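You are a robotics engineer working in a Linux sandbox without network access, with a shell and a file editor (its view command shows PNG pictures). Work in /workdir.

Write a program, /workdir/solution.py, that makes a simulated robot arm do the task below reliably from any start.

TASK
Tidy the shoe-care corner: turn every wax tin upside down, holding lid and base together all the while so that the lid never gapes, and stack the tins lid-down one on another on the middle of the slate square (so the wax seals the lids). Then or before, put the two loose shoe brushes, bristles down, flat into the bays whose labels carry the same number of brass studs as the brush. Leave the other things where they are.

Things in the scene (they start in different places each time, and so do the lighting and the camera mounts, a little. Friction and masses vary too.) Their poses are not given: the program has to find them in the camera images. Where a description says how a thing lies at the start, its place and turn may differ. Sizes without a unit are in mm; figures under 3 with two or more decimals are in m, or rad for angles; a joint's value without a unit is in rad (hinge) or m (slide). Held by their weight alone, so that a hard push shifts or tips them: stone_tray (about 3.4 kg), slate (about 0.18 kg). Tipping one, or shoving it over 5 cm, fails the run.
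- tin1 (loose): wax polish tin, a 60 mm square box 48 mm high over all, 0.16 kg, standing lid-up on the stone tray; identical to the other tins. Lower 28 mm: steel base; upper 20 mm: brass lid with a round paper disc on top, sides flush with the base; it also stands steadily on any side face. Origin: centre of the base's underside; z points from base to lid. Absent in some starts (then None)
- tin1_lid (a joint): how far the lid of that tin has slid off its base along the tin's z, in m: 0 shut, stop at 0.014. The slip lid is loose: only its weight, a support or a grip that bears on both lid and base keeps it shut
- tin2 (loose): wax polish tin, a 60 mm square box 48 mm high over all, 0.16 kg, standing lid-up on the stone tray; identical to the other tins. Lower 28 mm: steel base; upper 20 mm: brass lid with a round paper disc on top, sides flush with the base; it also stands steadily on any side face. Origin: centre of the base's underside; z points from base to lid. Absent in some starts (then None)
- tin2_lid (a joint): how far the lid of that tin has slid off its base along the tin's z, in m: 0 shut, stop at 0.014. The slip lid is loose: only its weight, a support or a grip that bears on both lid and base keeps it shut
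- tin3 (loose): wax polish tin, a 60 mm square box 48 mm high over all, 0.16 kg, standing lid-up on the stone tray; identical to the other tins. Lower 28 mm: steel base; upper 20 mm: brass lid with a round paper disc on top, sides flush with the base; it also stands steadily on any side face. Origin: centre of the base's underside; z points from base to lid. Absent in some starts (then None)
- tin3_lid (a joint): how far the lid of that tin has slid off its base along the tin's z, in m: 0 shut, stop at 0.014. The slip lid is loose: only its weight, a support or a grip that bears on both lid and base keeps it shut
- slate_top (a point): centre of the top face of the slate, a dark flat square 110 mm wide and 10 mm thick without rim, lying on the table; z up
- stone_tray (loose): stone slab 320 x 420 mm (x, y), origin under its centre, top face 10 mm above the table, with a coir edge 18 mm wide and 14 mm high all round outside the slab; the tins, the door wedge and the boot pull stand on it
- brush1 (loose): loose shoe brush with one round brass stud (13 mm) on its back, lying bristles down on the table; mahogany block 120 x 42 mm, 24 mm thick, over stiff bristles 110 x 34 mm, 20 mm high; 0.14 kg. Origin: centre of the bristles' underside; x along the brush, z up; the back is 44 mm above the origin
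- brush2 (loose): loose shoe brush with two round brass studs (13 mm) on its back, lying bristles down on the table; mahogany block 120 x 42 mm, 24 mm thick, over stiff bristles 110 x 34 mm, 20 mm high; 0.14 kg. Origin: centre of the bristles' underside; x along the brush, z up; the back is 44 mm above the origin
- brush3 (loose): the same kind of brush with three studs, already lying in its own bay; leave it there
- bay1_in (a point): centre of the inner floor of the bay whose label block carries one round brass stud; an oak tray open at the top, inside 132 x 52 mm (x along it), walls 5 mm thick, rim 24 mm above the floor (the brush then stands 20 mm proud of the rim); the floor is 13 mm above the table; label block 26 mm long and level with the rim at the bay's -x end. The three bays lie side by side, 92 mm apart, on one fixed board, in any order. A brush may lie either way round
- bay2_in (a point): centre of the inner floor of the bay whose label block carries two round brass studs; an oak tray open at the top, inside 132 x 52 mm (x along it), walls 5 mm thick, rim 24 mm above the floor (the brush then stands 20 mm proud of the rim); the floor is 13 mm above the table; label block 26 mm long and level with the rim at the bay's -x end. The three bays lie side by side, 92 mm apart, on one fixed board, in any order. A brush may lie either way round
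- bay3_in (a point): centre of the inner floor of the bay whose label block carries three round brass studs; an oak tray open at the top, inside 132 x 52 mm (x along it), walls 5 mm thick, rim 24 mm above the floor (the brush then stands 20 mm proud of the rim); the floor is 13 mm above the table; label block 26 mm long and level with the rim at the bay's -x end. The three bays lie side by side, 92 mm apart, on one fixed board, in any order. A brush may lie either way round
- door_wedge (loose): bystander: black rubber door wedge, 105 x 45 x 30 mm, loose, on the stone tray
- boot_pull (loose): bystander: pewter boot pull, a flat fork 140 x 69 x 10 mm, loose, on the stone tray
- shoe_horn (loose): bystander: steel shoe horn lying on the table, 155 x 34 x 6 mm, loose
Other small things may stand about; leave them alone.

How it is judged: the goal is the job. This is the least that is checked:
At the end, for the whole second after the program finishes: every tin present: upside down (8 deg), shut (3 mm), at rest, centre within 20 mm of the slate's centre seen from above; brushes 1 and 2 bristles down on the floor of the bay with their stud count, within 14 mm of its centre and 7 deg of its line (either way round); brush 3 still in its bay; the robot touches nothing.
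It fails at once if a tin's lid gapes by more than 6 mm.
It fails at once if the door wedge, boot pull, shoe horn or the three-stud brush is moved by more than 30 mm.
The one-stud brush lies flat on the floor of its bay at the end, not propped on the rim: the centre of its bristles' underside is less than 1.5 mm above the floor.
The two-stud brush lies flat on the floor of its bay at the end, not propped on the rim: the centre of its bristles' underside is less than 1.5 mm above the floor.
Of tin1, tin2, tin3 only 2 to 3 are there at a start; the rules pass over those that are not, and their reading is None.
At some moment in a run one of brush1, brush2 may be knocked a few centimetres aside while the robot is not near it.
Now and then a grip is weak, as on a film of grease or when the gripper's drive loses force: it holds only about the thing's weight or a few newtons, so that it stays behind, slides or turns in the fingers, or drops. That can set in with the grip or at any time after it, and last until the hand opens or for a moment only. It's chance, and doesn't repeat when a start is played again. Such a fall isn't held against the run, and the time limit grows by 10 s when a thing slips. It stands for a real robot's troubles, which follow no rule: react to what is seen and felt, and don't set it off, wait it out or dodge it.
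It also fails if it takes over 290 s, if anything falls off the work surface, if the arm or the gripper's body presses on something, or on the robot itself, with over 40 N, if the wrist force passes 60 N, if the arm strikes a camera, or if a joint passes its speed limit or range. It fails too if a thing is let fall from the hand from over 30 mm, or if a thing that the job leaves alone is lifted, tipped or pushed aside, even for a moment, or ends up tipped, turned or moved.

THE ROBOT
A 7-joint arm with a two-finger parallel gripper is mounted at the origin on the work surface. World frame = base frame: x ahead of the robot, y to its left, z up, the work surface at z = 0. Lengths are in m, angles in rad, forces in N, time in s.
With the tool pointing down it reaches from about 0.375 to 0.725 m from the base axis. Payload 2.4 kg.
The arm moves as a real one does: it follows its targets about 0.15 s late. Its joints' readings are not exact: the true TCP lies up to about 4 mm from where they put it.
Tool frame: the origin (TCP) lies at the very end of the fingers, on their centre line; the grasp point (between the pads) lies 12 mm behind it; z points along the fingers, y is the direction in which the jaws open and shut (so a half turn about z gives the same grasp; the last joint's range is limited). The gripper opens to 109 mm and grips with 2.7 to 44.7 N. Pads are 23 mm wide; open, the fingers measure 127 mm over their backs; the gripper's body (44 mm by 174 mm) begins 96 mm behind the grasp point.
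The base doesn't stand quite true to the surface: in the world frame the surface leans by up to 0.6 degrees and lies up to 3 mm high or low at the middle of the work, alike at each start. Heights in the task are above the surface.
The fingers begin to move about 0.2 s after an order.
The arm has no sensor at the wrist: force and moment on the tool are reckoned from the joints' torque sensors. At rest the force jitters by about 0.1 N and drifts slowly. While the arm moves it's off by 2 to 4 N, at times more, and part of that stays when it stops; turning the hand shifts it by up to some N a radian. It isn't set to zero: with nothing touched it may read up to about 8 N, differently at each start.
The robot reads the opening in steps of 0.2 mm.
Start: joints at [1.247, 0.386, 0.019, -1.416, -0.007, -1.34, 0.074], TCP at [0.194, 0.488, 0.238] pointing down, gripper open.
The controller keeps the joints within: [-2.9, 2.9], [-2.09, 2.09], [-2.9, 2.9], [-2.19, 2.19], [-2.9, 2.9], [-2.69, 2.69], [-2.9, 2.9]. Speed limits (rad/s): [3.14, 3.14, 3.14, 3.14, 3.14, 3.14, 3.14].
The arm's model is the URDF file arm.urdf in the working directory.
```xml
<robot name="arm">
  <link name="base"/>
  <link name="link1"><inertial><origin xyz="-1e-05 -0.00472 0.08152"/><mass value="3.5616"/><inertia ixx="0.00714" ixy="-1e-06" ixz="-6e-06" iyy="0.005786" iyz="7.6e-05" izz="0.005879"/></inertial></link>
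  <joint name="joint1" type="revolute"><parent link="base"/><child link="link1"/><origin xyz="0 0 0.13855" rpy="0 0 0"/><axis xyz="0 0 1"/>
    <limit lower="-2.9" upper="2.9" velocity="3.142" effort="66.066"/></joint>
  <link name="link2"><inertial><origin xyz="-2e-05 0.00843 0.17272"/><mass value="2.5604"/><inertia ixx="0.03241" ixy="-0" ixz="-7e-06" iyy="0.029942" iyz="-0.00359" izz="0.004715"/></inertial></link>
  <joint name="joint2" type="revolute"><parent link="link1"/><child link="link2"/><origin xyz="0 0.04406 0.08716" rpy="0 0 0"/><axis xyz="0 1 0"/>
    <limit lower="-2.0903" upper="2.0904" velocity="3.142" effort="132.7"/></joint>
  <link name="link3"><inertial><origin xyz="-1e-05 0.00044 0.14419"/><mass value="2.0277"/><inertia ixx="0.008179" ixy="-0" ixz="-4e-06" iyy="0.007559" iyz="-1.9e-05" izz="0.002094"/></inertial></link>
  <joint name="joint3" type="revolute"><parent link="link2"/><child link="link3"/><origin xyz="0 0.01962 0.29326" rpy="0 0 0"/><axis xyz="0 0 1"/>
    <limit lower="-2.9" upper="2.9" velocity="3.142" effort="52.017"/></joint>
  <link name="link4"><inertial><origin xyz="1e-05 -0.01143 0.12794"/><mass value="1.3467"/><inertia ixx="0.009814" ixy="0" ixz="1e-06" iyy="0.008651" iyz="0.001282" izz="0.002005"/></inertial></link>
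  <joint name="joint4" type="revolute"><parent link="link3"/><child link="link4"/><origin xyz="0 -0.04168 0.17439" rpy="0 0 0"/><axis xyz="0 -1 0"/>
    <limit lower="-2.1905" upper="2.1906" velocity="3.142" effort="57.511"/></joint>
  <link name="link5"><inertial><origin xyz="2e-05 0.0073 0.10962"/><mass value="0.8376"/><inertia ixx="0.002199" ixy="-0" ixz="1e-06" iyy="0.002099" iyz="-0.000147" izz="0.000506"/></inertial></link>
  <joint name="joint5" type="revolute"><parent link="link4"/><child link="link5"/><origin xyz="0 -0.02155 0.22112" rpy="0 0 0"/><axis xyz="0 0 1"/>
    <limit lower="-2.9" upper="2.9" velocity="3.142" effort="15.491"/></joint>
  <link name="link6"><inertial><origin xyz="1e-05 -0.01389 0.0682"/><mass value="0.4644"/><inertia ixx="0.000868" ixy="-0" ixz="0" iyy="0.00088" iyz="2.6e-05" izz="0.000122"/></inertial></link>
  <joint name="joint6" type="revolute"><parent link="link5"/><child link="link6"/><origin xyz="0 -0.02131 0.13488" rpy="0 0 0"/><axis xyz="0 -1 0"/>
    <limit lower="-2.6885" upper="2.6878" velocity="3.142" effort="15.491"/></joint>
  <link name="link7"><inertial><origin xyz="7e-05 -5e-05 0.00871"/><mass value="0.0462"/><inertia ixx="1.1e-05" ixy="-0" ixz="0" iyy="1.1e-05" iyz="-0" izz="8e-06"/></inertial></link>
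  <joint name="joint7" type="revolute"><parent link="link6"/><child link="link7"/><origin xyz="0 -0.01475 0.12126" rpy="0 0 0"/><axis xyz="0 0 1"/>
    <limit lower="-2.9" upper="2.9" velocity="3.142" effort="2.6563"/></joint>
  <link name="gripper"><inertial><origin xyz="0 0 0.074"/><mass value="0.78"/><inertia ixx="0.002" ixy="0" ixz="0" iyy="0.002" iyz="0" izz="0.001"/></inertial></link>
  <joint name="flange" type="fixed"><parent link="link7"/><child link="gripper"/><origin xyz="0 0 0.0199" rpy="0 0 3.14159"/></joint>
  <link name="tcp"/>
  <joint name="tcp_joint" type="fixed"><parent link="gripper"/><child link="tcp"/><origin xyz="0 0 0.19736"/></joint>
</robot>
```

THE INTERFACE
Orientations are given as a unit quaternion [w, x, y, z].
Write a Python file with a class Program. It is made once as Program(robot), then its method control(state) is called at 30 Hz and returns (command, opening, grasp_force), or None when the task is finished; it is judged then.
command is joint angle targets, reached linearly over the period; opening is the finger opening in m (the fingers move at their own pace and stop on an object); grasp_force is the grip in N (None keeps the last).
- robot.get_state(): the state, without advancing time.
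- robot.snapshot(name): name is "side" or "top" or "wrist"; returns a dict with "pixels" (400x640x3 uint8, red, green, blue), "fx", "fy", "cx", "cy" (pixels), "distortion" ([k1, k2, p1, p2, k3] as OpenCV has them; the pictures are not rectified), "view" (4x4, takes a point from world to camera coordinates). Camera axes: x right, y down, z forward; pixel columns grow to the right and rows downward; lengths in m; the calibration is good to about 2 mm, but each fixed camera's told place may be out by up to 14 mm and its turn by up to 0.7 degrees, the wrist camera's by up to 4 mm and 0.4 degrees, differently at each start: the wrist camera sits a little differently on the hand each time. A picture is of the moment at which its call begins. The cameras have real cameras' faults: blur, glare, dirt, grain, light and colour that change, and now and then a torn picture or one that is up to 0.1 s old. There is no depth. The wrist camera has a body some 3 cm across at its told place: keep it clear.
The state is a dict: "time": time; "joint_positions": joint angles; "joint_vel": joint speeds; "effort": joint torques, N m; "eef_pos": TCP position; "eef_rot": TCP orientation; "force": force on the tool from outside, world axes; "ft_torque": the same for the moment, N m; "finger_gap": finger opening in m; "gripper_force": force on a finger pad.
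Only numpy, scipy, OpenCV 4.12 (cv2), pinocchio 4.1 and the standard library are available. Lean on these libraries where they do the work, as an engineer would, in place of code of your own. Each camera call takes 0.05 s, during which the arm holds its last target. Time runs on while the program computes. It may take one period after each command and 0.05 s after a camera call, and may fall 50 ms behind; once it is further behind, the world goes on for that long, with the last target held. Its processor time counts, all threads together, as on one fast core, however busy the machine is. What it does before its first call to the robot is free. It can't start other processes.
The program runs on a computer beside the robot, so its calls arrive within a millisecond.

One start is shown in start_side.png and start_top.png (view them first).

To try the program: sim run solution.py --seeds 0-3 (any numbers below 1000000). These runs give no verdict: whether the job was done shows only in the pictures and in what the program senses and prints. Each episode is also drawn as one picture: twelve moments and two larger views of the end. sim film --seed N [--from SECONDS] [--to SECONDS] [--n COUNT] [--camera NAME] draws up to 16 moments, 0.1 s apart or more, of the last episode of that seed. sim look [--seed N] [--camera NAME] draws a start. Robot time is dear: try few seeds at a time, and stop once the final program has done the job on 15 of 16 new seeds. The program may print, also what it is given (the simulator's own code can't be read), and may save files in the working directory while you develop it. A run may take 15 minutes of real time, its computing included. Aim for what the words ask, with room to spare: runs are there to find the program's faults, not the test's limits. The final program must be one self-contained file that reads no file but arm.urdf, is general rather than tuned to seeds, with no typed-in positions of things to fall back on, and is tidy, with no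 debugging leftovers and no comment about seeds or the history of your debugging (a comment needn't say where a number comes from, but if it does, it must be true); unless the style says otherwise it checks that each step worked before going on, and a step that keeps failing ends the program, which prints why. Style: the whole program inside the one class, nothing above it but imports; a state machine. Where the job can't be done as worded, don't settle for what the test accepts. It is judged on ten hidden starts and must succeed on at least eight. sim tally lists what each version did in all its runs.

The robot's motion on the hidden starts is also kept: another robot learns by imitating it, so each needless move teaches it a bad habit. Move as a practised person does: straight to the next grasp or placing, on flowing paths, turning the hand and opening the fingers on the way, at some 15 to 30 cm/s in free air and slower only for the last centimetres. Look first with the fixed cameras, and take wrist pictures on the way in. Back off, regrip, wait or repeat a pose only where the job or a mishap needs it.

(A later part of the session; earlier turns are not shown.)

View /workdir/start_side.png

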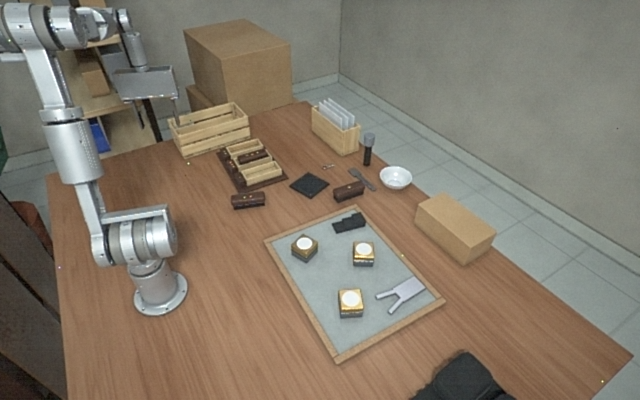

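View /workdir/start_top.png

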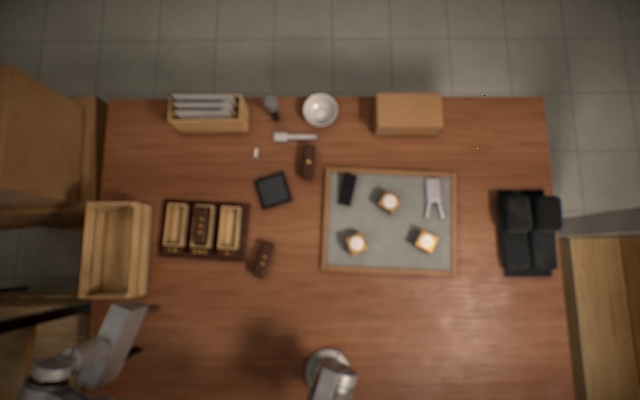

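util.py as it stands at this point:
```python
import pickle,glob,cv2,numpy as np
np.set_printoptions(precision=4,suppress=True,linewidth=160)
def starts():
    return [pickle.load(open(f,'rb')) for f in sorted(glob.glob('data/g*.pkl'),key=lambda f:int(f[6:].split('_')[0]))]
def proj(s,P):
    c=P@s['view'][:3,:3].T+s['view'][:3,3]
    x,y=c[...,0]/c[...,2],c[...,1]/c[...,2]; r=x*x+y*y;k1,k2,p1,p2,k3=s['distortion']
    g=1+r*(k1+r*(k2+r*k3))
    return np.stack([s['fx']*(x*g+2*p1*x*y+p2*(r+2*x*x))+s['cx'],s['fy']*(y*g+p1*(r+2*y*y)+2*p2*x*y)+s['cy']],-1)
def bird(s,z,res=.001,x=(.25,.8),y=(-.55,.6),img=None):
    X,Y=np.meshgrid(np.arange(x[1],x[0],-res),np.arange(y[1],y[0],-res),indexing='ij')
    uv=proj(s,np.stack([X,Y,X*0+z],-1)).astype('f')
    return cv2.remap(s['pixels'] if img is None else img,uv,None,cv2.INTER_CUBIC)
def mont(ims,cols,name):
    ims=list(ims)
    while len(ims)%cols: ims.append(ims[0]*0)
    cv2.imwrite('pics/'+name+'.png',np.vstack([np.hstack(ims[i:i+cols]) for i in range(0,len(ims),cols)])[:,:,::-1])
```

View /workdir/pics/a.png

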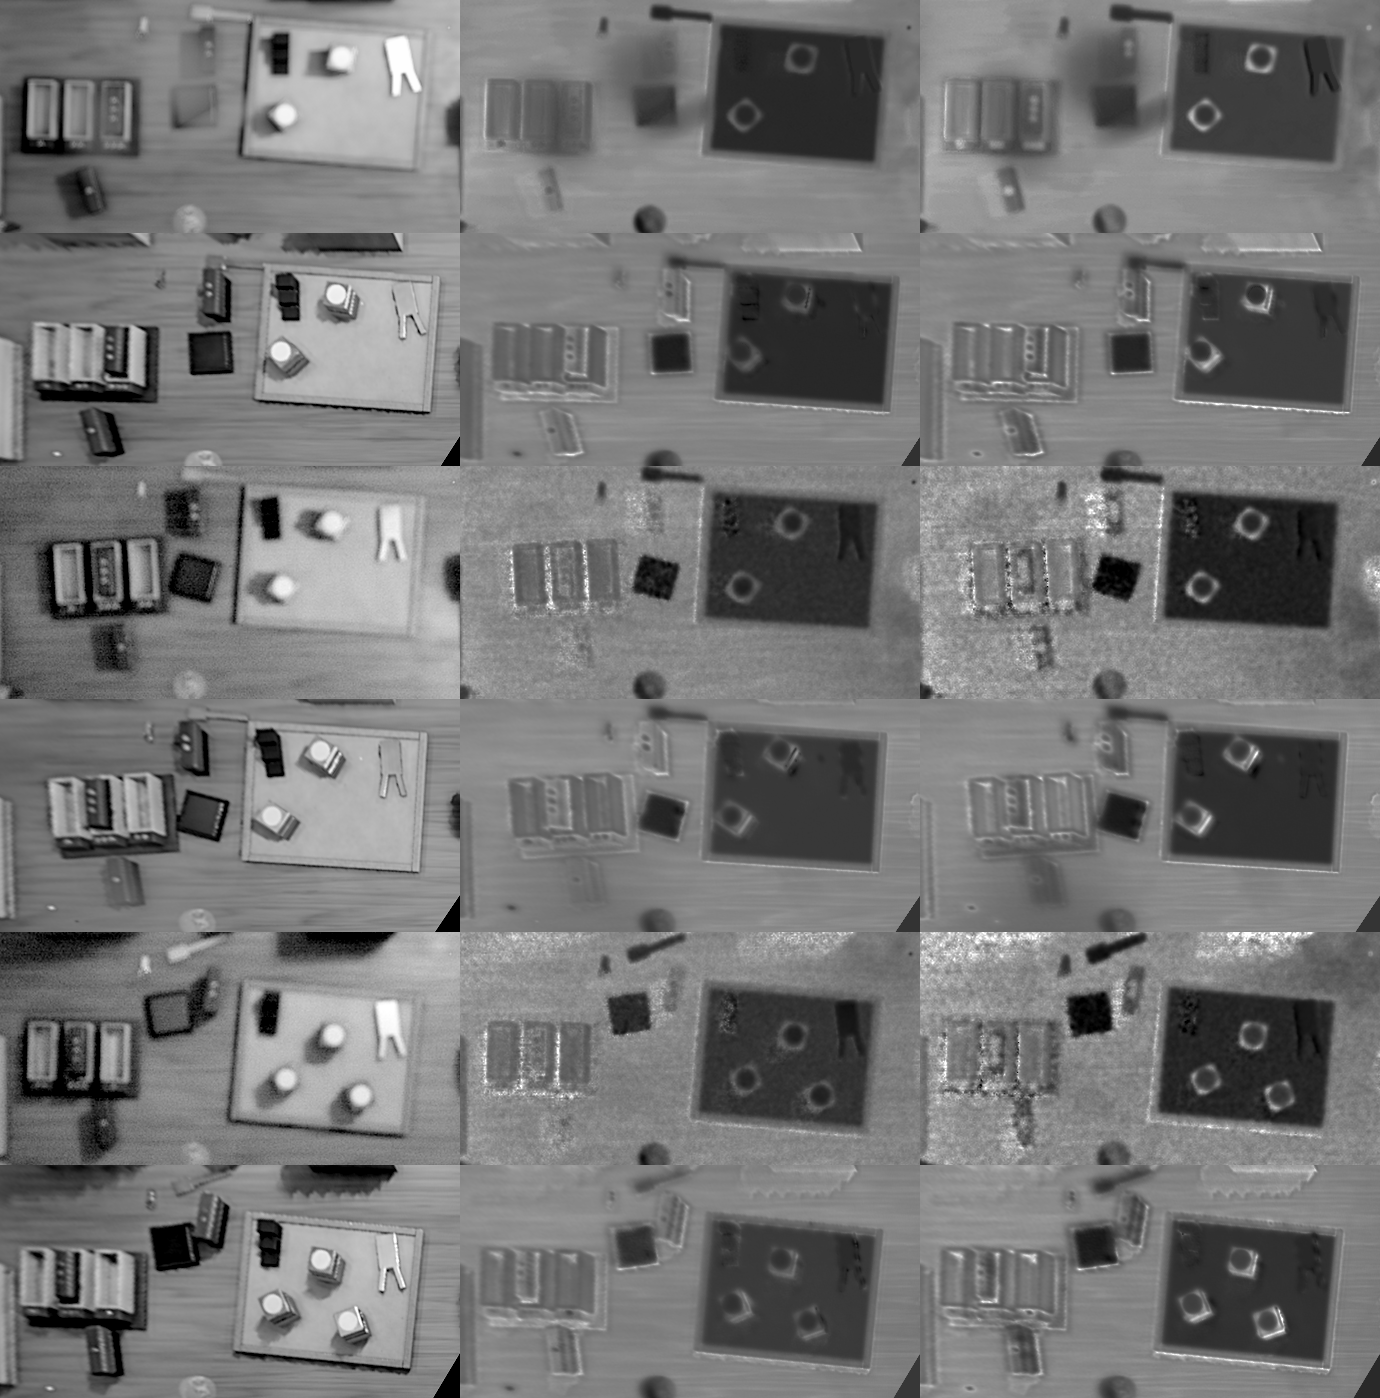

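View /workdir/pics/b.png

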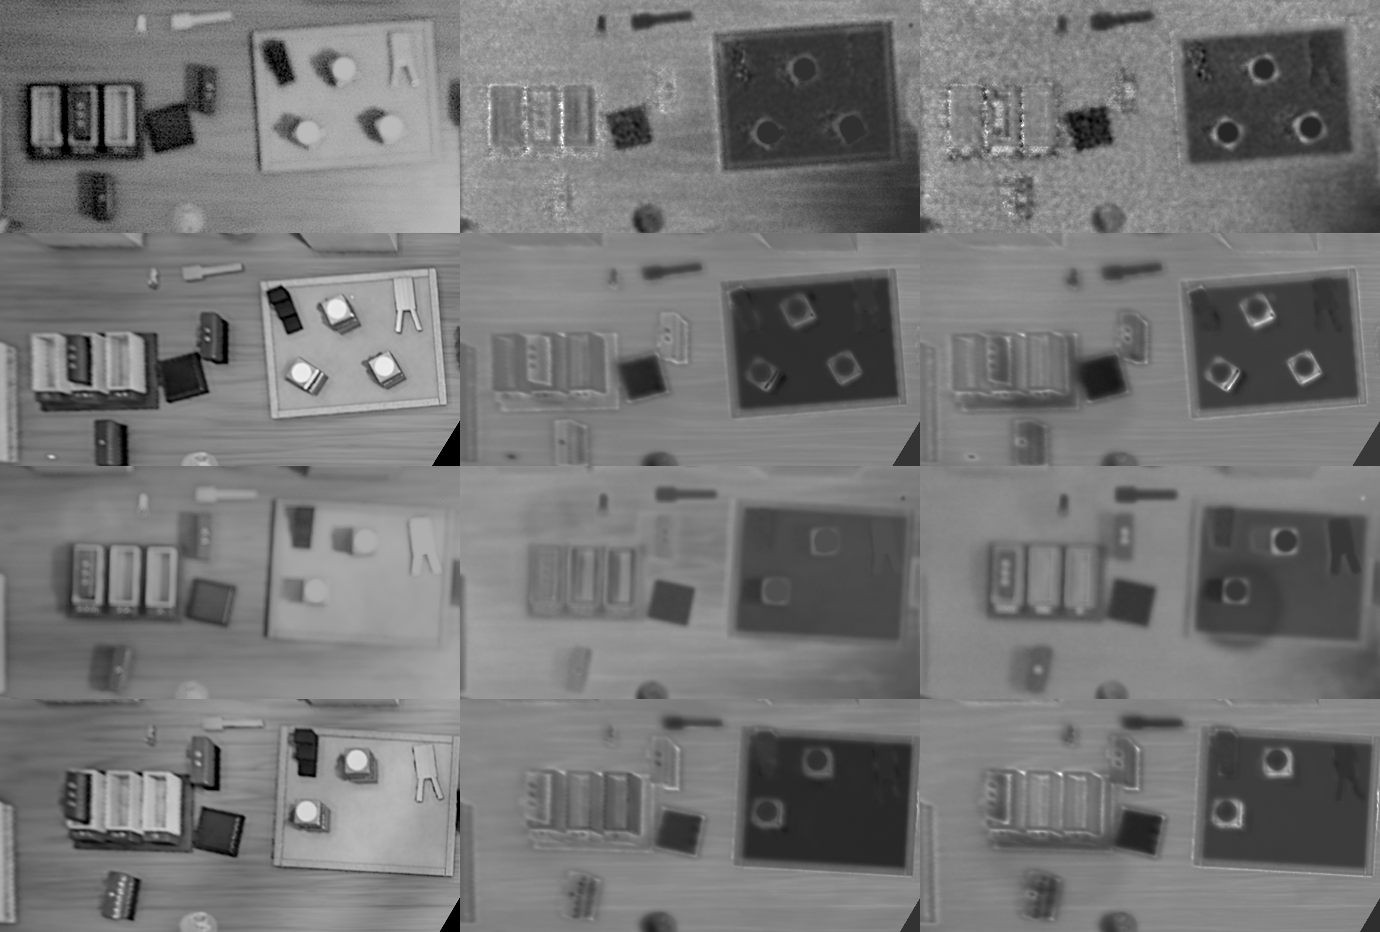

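```bash
cd /workdir; cat > fly.py <<'E'
import numpy as np, pinocchio as pin, pickle
class Program:
    def __init__(s, robot):
        s.model=pin.buildModelFromUrdf('arm.urdf'); s.data=s.model.createData(); s.tcp=s.model.getFrameId('tcp')
        s.r=robot; s.st=robot.get_state(); s.q=s.st['joint_positions'].copy()
        pin.framesForwardKinematics(s.model,s.data,s.q); M=s.data.oMf[s.tcp]
        s.base=np.r_[M.translation,np.arctan2(M.rotation[1,0],M.rotation[0,0]),0,.109]
        s.moves=[]; s.t=0; s.g=s.run(); s.log=[]; s.pics=[]; s.f=30
    def rot(s,yaw,tilt):
        return pin.rpy.rpyToMatrix(np.pi,-tilt,yaw)
    def ik(s,p,q):
        T=pin.SE3(s.rot(p[3],p[4]),p[:3]); q=q.copy(); q[2]*=.97
        for i in range(20):
            J=pin.computeFrameJacobian(s.model,s.data,q,s.tcp,pin.LOCAL); pin.framesForwardKinematics(s.model,s.data,q)
            e=pin.log6(s.data.oMf[s.tcp].actInv(T)).vector
            if np.abs(e).max()<1e-5: break
            J[:,2]=0; q+=J.T@np.linalg.solve(J@J.T+1e-5*np.eye(6),e)
        return q
    def go(s,p,T):
        s.moves.append((np.array(p)-s.base-sum(m[0] for m in s.moves),s.t,T))
        for i in range(int(T*30)): yield
    def wait(s,T):
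        for i in range(int(T*30)): yield
    def snap(s):
        st=s.r.get_state(); d=s.r.snapshot('wrist'); d['st']=st; s.pics.append(d)
    def run(s):
        for p in ([.47,.37,.2,0,0,.109],[.53,.384,.1,0,0,.07],[.676,.078,.16,0,0,.07],[.676,.078,.07,0,0,.07],[.532,.14,.15,0.5,0,.09],[.499,-.22,.16,1.57,.87,.09],[.499,-.18,.09,1.57,.87,.09],[.499,-.154,.1,1.57,-.7,.09],[.616,-.254,.12,-1.57,0,.06]):
            n=0
            for _ in s.go(p,2.2 if p[3]>-1 else 3):
                n+=1
                if n==45: s.snap()
                yield
            yield from s.wait(.6); s.snap()
        pickle.dump((s.log,s.pics),open('fly.pkl','wb'))
    def control(s, st):
        s.st=st
        try: next(s.g)
        except StopIteration: return None
        s.t+=1/30; p=s.base.copy()
        for d,t0,T in s.moves:
            u=np.clip((s.t-t0)/T,0,1); p+=d*u**3*(10-15*u+6*u*u)
        s.q=s.ik(p,s.q); s.log.append((st,p,s.q))
        return s.q,p[5],s.f
E
sim run fly.py --seeds 3; python3 -c "
from util import *
L,P=pickle.load(open('fly.pkl','rb'))
mont([p['pixels'] for p in P[:9]],3,'a');mont([p['pixels'] for p in P[9:]],3,'b')
for st,p,q in L[::6]: print('%.2f'%st['time'],p,(st['eef_pos']-p[:3])*1e3,st['force'].round(1),round(st['finger_gap'],4))
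"
```

View /workdir/pics/a.png

View /workdir/pics/b.png

```text
seed 3: ran (28.2 s)
  peaks (forces smoothed over 0.04 s; joint_speed as a share of its limit): {'wrist_N': 2.25, 'joint_speed': 0.87}
seed 3 drawn, picture: /workdir/pics/film_13_3.png
1 run
0.00 [0.193  0.4877 0.2372 1.1908 0.     0.109 ] [-0.0094  0.004   0.0013] [1.4 0.6 1.4] 0.1089
0.20 [0.1958 0.4865 0.2369 1.1788 0.     0.109 ] [-2.5491  1.3153  0.3424] [1.2 0.5 1.5] 0.1089
0.40 [0.2084 0.4811 0.2352 1.1246 0.     0.109 ] [-13.3721   5.7725   1.6084] [1.1 0.6 1.5] 0.1089
0.60 [0.2338 0.4703 0.2317 1.0153 0.     0.109 ] [-24.2138  10.4392   3.9612] [ 0.4 -0.2  1.1] 0.1089
0.80 [0.271  0.4546 0.2268 0.8556 0.     0.109 ] [-32.8781  14.2335   5.8252] [ 1.  -0.1 -0.4] 0.1089
1.00 [0.3158 0.4355 0.2207 0.6629 0.     0.109 ] [-40.2811  15.7081   5.5013] [ 1.1 -0.1 -0.7] 0.1089
1.20 [0.3627 0.4156 0.2144 0.4614 0.     0.109 ] [-42.2907  16.4823   5.6302] [ 0.3 -0.9 -0.6] 0.1089
1.40 [0.4055 0.3974 0.2087 0.2772 0.     0.109 ] [-38.3353  14.9322   5.1896] [ 2.  -0.5  0.6] 0.1089
1.65 [0.4391 0.3831 0.2042 0.133  0.     0.109 ] [-25.8262   7.3262   3.5943] [-0.8 -0.2 -0.4] 0.1089
1.85 [0.4602 0.3742 0.2013 0.0423 0.     0.109 ] [-18.6592   5.6859   2.5541] [ 1.  -1.2  0. ] 0.1089
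2.05 [0.4689 0.3705 0.2001 0.0046 0.     0.109 ] [-7.0688  0.6959  1.1976] [ 1.8 -2.  -0.8] 0.1089
2.25 [0.47  0.37  0.2   0.    0.    0.109] [-1.16   -0.2184  0.1942] [ 0.9 -1.4 -0.9] 0.1089
2.45 [0.47  0.37  0.2   0.    0.    0.109] [-0.3328  0.2041  0.031 ] [ 0.8 -1.8 -0.9] 0.1089
2.65 [0.47  0.37  0.2   0.    0.    0.109] [-0.178   0.2188 -0.0014] [ 0.7 -1.7 -0.8] 0.1089
2.85 [0.47  0.37  0.2   0.    0.    0.109] [ 0.0184 -0.0082  0.002 ] [ 0.8 -1.7 -0.8] 0.1089
3.10 [0.4706 0.3701 0.199  0.     0.     0.1086] [-0.4831 -0.3097  0.947 ] [ 0.8 -2.  -0.7] 0.1089
3.30 [0.4733 0.3708 0.1944 0.     0.     0.1068] [-2.5936 -0.5507  4.0263] [ 0.9 -2.1 -0.6] 0.1089
3.50 [0.4788 0.3721 0.1853 0.     0.     0.1033] [-5.1539 -0.7235  8.0349] [ 0.9 -2.3 -0.2] 0.1076
3.70 [0.4869 0.3739 0.1719 0.     0.     0.098 ] [-7.1661 -1.4667 11.725 ] [-0.1 -2.1 -0.5] 0.1045
3.90 [0.4966 0.3762 0.1557 0.     0.     0.0917] [-8.5208 -1.9694 14.1755] [ 0.5 -1.2  0.1] 0.0999
4.10 [0.5068 0.3786 0.1387 0.     0.     0.0851] [-8.908  -2.1157 14.8581] [ 0.2 -0.8  1. ] 0.0938
4.30 [0.516  0.3807 0.1233 0.     0.     0.0791] [-8.2112 -1.926  13.6245] [ 0.8 -0.9  0.9] 0.0874
4.55 [0.5233 0.3824 0.1112 0.     0.     0.0744] [-5.7062 -1.3496  9.5552] [-0.1 -1.6  1.5] 0.0794
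4.75 [0.5279 0.3835 0.1035 0.     0.     0.0714] [-4.0766 -0.9462  6.8089] [ 0.2 -1.   1. ] 0.0757
4.95 [0.5298 0.3839 0.1004 0.     0.     0.0702] [-1.8077 -0.4229  2.9173] [-0.3 -0.6  1.1] 0.0723
5.15 [0.53  0.384 0.1   0.    0.    0.07 ] [-0.3056 -0.0623  0.5293] [ 0.4 -0.7  0.6] 0.0704
5.35 [0.53  0.384 0.1   0.    0.    0.07 ] [-0.0066  0.0366  0.1222] [ 0.5 -0.4  0.5] 0.07
5.55 [0.53  0.384 0.1   0.    0.    0.07 ] [0.0125 0.022  0.0605] [ 0.4 -0.6  0.6] 0.07
5.75 [0.53  0.384 0.1   0.    0.    0.07 ] [-0.0221  0.0483  0.0216] [ 0.5 -0.5  0.7] 0.07
6.00 [0.5315 0.3809 0.1006 0.     0.     0.07  ] [-1.4062  3.011  -0.5981] [ 0.3 -0.4  0.6] 0.07
6.20 [0.5381 0.367  0.1033 0.     0.     0.07  ] [-6.5403 14.8415 -3.3404] [0.8 0.2 0.9] 0.07
6.40 [0.5515 0.3389 0.1088 0.     0.     0.07  ] [-12.2882  26.5249  -6.205 ] [1.1 0.5 0.2] 0.07
6.60 [0.5711 0.2979 0.1169 0.     0.     0.07  ] [-17.0563  36.6007  -7.4149] [1.4 0.6 1.4] 0.07
6.80 [0.5947 0.2483 0.1266 0.     0.     0.07  ] [-21.1254  43.4299  -9.2763] [ 0.7 -0.4  0.3] 0.07
7.00 [0.6194 0.1966 0.1368 0.     0.     0.07  ] [-22.8168  44.9983 -10.3906] [ 0.6 -1.1  0.9] 0.07
7.20 [0.642  0.1492 0.146  0.     0.     0.07  ] [-20.2311  40.253   -6.6202] [ 2.1 -0.9  0.6] 0.07
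7.45 [0.6597 0.1122 0.1533 0.     0.     0.07  ] [-13.9647  24.809   -3.7233] [-0.  -1.  -0.5] 0.07
7.65 [0.6708 0.0889 0.1579 0.     0.     0.07  ] [-10.2182  21.7671  -3.3534] [ 2.  -1.1  0.1] 0.07
7.85 [0.6754 0.0792 0.1598 0.     0.     0.07  ] [-4.0592  6.5111 -1.7044] [ 1.5  0.1 -0.2] 0.07
8.05 [0.676 0.078 0.16  0.    0.    0.07 ] [-0.7048  0.6923 -0.3361] [ 1.7 -0.8  0. ] 0.07
8.25 [0.676 0.078 0.16  0.    0.    0.07 ] [-0.1275  0.416  -0.0296] [ 1.6 -0.8 -0.3] 0.07
8.45 [0.676 0.078 0.16  0.    0.    0.07 ] [-0.0762  0.4321 -0.0035] [ 1.4 -0.9 -0.3] 0.07
8.65 [0.676 0.078 0.16  0.    0.    0.07 ] [-0.0715  0.4329 -0.013 ] [ 1.5 -0.9 -0.2] 0.07
8.90 [0.676  0.078  0.1591 0.     0.     0.07  ] [-0.0443  0.1848  0.8676] [ 1.4 -0.7 -0.4] 0.07
9.10 [0.676 0.078 0.155 0.    0.    0.07 ] [0.937  0.2994 4.5444] [ 1.5 -0.6 -0. ] 0.07
9.30 [0.676  0.078  0.1467 0.     0.     0.07  ] [0.6274 0.1837 7.8052] [ 1.  -0.8  0.7] 0.07
9.50 [0.676  0.078  0.1347 0.     0.     0.07  ] [ 0.2288  0.1125 10.7312] [ 1.2 -1.3  0.9] 0.07
9.70 [0.676  0.078  0.1201 0.     0.     0.07  ] [ 0.0906  0.0535 12.8163] [ 1.  -1.1  1. ] 0.07
9.90 [0.676  0.078  0.1049 0.     0.     0.07  ] [ 0.0314  0.0466 13.3863] [ 1.3 -1.2  0.9] 0.07
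10.10 [0.676 0.078 0.091 0.    0.    0.07 ] [ 0.0042  0.0378 12.2652] [ 1.8 -0.4  0.7] 0.07
10.35 [0.676 0.078 0.08  0.    0.    0.07 ] [0.0421 0.0399 8.6007] [ 1.2 -1.7  0.7] 0.07
10.55 [0.676  0.078  0.0732 0.     0.     0.07  ] [-0.0026  0.0363  6.1048] [ 0.8 -1.   0.4] 0.07
10.75 [0.676  0.078  0.0703 0.     0.     0.07  ] [-0.0212  0.0326  2.6298] [ 1.2 -1.3 -0. ] 0.07
10.95 [0.676 0.078 0.07  0.    0.    0.07 ] [0.0097 0.0385 0.4612] [ 0.9 -0.9  0.4] 0.07
11.15 [0.676 0.078 0.07  0.    0.    0.07 ] [0.041  0.044  0.0843] [ 1.2 -1.2  0.6] 0.07
11.35 [0.676 0.078 0.07  0.    0.    0.07 ] [0.0228 0.0408 0.0322] [ 1.  -1.   0.4] 0.07
11.55 [0.676 0.078 0.07  0.    0.    0.07 ] [0.0172 0.0368 0.0047] [ 1.  -1.1  0.3] 0.07
11.80 [0.6745 0.0786 0.0708 0.0051 0.     0.0702] [ 1.3413 -0.612  -0.934 ] [ 1.  -1.   0.4] 0.07
12.00 [0.668  0.0814 0.0744 0.0278 0.     0.0711] [ 5.0313 -3.7174 -6.2369] [ 1.7 -0.9 -0.3] 0.07
12.20 [0.6548 0.0871 0.0818 0.0737 0.     0.0729] [11.2836 -5.8626 -7.9758] [ 1.8 -1.  -0.8] 0.0706
12.40 [0.6355 0.0955 0.0925 0.1407 0.     0.0756] [16.8668 -7.4503 -9.7032] [ 2.  -1.8  0.3] 0.0723
12.60 [0.6122 0.1055 0.1055 0.2217 0.     0.0789] [ 20.5472  -8.6685 -11.242 ] [ 2.3 -0.5 -0.6] 0.0746
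12.80 [0.5878 0.116  0.119  0.3063 0.     0.0823] [ 21.6315  -8.9976 -11.6148] [ 0.9 -1.   0.2] 0.0777
13.00 [0.5655 0.1256 0.1314 0.3836 0.     0.0853] [ 19.8824  -8.1713 -10.4758] [ 1.5 -0.8 -1.1] 0.0811
13.25 [0.5481 0.1331 0.1411 0.4442 0.     0.0878] [13.4225 -3.1728 -7.4364] [ 1.6 -1.3 -0.6] 0.0851
13.45 [0.5371 0.1378 0.1472 0.4823 0.     0.0893] [10.1785 -4.0219 -5.3218] [ 1.6 -0.7 -0.7] 0.0872
13.65 [0.5326 0.1398 0.1497 0.4981 0.     0.0899] [ 4.4907 -1.8891 -2.2438] [ 2.8  0.1 -0.7] 0.0888
13.85 [0.532 0.14  0.15  0.5   0.    0.09 ] [ 0.6426  0.3303 -0.3773] [ 1.9 -0.4 -0.1] 0.0899
14.05 [0.532 0.14  0.15  0.5   0.    0.09 ] [ 0.0507  0.0424 -0.1036] [ 2.1 -0.1 -0.1] 0.0901
14.25 [0.532 0.14  0.15  0.5   0.    0.09 ] [ 0.1562 -0.5713 -0.0511] [ 2.   0.3 -0.2] 0.0901
14.45 [0.532 0.14  0.15  0.5   0.    0.09 ] [ 0.4483 -1.7055 -0.0145] [ 1.8  0.1 -0.3] 0.0901
14.70 [0.5317 0.1364 0.1501 0.5108 0.0088 0.09  ] [ 0.271   2.4382 -0.1251] [ 1.1  0.4 -0.2] 0.0901
14.90 [0.5302 0.12   0.1506 0.5595 0.0484 0.09  ] [ 0.3488 17.7744 -0.527 ] [ 1.   0.4 -0.3] 0.0901
15.10 [0.5271 0.0869 0.1515 0.6577 0.1283 0.09  ] [ 1.8431 32.451  -0.8669] [ 1.  -0.4 -0.3] 0.0901
15.30 [0.5227 0.0387 0.1528 0.8012 0.2449 0.09  ] [ 2.0773 46.1053 -1.224 ] [1.4 0.6 0.3] 0.0901
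15.50 [ 0.5174 -0.0196  0.1544  0.9744  0.3857  0.09  ] [ 2.6301 55.4809 -1.5774] [ 2.2  0.7 -0.5] 0.0901
15.70 [ 0.5118 -0.0805  0.1561  1.1554  0.5329  0.09  ] [ 1.1216 57.0504 -1.8537] [3.  0.4 0.3] 0.0901
15.90 [ 0.5067 -0.1362  0.1577  1.3209  0.6674  0.09  ] [ 2.9696 51.816  -1.6543] [ 0.3 -0.   1. ] 0.0901
16.15 [ 0.5027 -0.1798  0.1589  1.4505  0.7729  0.09  ] [ 1.0571 33.1847 -0.7942] [-0.1 -0.4  0.6] 0.0901
16.35 [ 0.5002 -0.2072  0.1596  1.532   0.8391  0.09  ] [ 1.7804 25.6116 -0.0944] [ 0.9 -0.4  0.8] 0.0901
16.55 [ 0.4991 -0.2186  0.16    1.5659  0.8666  0.09  ] [-0.2522 10.4346 -0.0514] [-0.1 -0.3  0. ] 0.0901
16.75 [ 0.499 -0.22   0.16   1.57   0.87   0.09 ] [-1.3607  1.203   0.2533] [-0.4 -0.2  0.2] 0.0901
16.95 [ 0.499 -0.22   0.16   1.57   0.87   0.09 ] [-0.5991 -0.062   0.3224] [-0.7  0.4  0.3] 0.0901
17.15 [ 0.499 -0.22   0.16   1.57   0.87   0.09 ] [-0.1983  0.0174  0.099 ] [-0.5  0.2  0.5] 0.0901
17.35 [ 0.499 -0.22   0.16   1.57   0.87   0.09 ] [-0.0815 -0.0049 -0.0071] [-0.4  0.5  0.6] 0.0901
17.60 [ 0.499  -0.2196  0.1593  1.57    0.87    0.09  ] [-0.034  -0.4148  0.6754] [-0.4  0.5  0.6] 0.0901
17.80 [ 0.499  -0.2178  0.1561  1.57    0.87    0.09  ] [ 0.4542 -2.4803  3.3676] [-0.3  0.4  0.9] 0.0901
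18.00 [ 0.499  -0.2141  0.1497  1.57    0.87    0.09  ] [ 0.0204 -4.3906  5.9385] [0.2 0.2 1.2] 0.0901
18.20 [ 0.499  -0.2087  0.1403  1.57    0.87    0.09  ] [ 0.1429 -5.111   8.4204] [ 1.  -1.1  1.6] 0.0901
18.40 [ 0.499  -0.2023  0.129   1.57    0.87    0.09  ] [ 0.1268 -5.736  10.0223] [ 1.7 -1.5  1.7] 0.0901
18.60 [ 0.499  -0.1955  0.1171  1.57    0.87    0.09  ] [ 0.0459 -5.9476 10.4252] [ 1.7 -1.1  1.3] 0.0901
18.80 [ 0.499  -0.1893  0.1063  1.57    0.87    0.09  ] [-0.2336 -5.6314  9.3962] [ 1.6 -0.2  0.9] 0.0901
19.05 [ 0.499  -0.1845  0.0978  1.57    0.87    0.09  ] [ 0.2002 -3.2166  6.6525] [ 1.4 -0.4  1.1] 0.0901
19.25 [ 0.499  -0.1814  0.0925  1.57    0.87    0.09  ] [ 0.4669 -1.3967  4.7338] [ 0.8 -0.6  1.6] 0.0901
19.45 [ 0.499  -0.1802  0.0903  1.57    0.87    0.09  ] [ 0.3209 -0.2825  2.0713] [ 0.8 -0.8  2. ] 0.0901
19.65 [ 0.499 -0.18   0.09   1.57   0.87   0.09 ] [0.1114 0.0561 0.3767] [ 1.1 -1.   1.8] 0.0901
19.85 [ 0.499 -0.18   0.09   1.57   0.87   0.09 ] [0.0924 0.1338 0.0689] [ 1.1 -1.   1.8] 0.0901
20.05 [ 0.499 -0.18   0.09   1.57   0.87   0.09 ] [0.0856 0.1434 0.0357] [ 1.1 -0.8  1.9] 0.0901
20.25 [ 0.499  -0.18    0.09    1.57    0.8699  0.09  ] [0.0828 0.1448 0.0288] [ 1.1 -0.8  1.8] 0.0901
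20.50 [ 0.499  -0.1797  0.0901  1.57    0.8541  0.09  ] [ 0.1143 -0.1142 -0.3742] [ 1.1 -0.7  1.8] 0.0901
20.70 [ 0.499  -0.1786  0.0906  1.57    0.7827  0.09  ] [-1.4652 -3.3768 -2.7697] [ 0.7 -1.2  1.7] 0.0901
20.90 [ 0.499  -0.1762  0.0915  1.57    0.6386  0.09  ] [-0.7755 -3.4546 -2.1998] [ 1.4 -1.   0.5] 0.0901
21.10 [ 0.499  -0.1727  0.0928  1.57    0.4281  0.09  ] [-0.7646 -4.0854 -2.6028] [ 0.8 -0.8  0.6] 0.0901
21.30 [ 0.499  -0.1685  0.0944  1.57    0.174   0.09  ] [-1.2109 -4.5098 -3.0055] [ 1.  -1.   1.8] 0.0901
21.50 [ 0.499  -0.1641  0.0961  1.57   -0.0917  0.09  ] [-2.1343 -4.2453 -3.228 ] [ 1.5 -1.2  0.4] 0.0901
21.70 [ 0.499  -0.1601  0.0977  1.57   -0.3345  0.09  ] [-2.5003 -1.0579 -3.2914] [ 1.3 -0.4  0.5] 0.0901
21.95 [ 0.499  -0.1569  0.0989  1.57   -0.5247  0.09  ] [-1.1369  0.1547 -0.7675] [ 1.2 -0.2  0.7] 0.0901
22.15 [ 0.499  -0.1549  0.0996  1.57   -0.6443  0.09  ] [-1.5442  0.0314 -0.4578] [ 1.1 -0.7 -0.6] 0.0901
22.35 [ 0.499  -0.1541  0.1     1.57   -0.6939  0.09  ] [-0.5754  2.8081 -0.1212] [1.  0.  0.3] 0.0901
22.55 [ 0.499 -0.154  0.1    1.57  -0.7    0.09 ] [-0.0213  2.6039  0.3847] [0.8 0.  0. ] 0.0901
22.75 [ 0.499 -0.154  0.1    1.57  -0.7    0.09 ] [-0.0337  0.9174  0.2023] [0.9 0.3 0.2] 0.0901
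22.95 [ 0.499 -0.154  0.1    1.57  -0.7    0.09 ] [-0.2137 -0.2481  0.0344] [1.2 0.7 0.3] 0.0901
23.15 [ 0.499 -0.154  0.1    1.57  -0.7    0.09 ] [-0.4874 -1.3576 -0.0172] [1.3 0.8 0. ] 0.0901
23.40 [ 0.4995 -0.1544  0.1001  1.5569 -0.6971  0.0899] [-1.0049 -0.6381 -0.0958] [ 1.7  0.6 -0.1] 0.0901
23.60 [ 0.5018 -0.1564  0.1005  1.4947 -0.6832  0.0893] [-2.6579  2.6558 -0.6176] [ 1.4  0.3 -0.4] 0.0899
23.80 [ 0.5068 -0.1607  0.1013  1.3602 -0.6532  0.088 ] [-4.0291  6.1562 -0.7516] [ 0.4  0.9 -0.2] 0.0895
24.00 [ 0.5148 -0.1675  0.1027  1.1463 -0.6055  0.086 ] [-6.6126  8.1855 -1.1539] [0.5 0.9 0.2] 0.0884
24.20 [ 0.5255 -0.1767  0.1045  0.8585 -0.5414  0.0832] [-9.0485 10.3419 -1.6851] [-0.   0.9 -0.2] 0.0867
24.40 [ 0.5384 -0.1877  0.1067  0.5124 -0.4642  0.0799] [-11.048   12.3221  -2.4002] [ 1.   0.8 -0.3] 0.0842
24.60 [ 0.5526 -0.1998  0.1092  0.1307 -0.3791  0.0762] [-12.3968  13.538   -3.1156] [ 1.9 -0.5  0.2] 0.0811
24.85 [ 0.5672 -0.2123  0.1117 -0.2603 -0.292   0.0725] [-12.94     8.9777  -2.8795] [ 1.2  0.2 -1.5] 0.0765
25.05 [ 0.5811 -0.2242  0.114  -0.6329 -0.2089  0.069 ] [-13.0535  12.1392  -5.9179] [1.7 1.  0.1] 0.0738
25.25 [ 0.5933 -0.2346  0.1161 -0.9618 -0.1356  0.0658] [-11.7916   7.6374  -5.001 ] [ 1.  -0.3 -0.5] 0.07
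25.45 [ 0.6032 -0.2431  0.1178 -1.2263 -0.0766  0.0633] [-9.637   5.8917 -4.3015] [ 0.1 -1.6  0.2] 0.0669
25.65 [ 0.6102 -0.249   0.119  -1.4138 -0.0348  0.0615] [-7.4461  3.0687 -3.7645] [-0.6 -1.8 -0.1] 0.0642
25.85 [ 0.6142 -0.2525  0.1197 -1.5227 -0.0106  0.0605] [-4.8794  0.818  -3.3762] [ 0.6 -2.2  0.4] 0.0621
26.05 [ 0.6158 -0.2538  0.12   -1.5651 -0.0011  0.06  ] [-2.8486 -0.6508 -3.0889] [-0.1 -1.7 -0.4] 0.0608
26.25 [ 0.616 -0.254  0.12  -1.57   0.     0.06 ] [-1.3651 -0.6751 -2.5802] [-0.2 -1.1 -0.6] 0.0602
26.45 [ 0.616 -0.254  0.12  -1.57   0.     0.06 ] [-0.2771  0.0001 -0.8705] [-0.1 -1.1 -0.6] 0.06
26.65 [ 0.616 -0.254  0.12  -1.57   0.     0.06 ] [ 0.0454  0.096  -0.1208] [-0.1 -1.4 -0.7] 0.06
```

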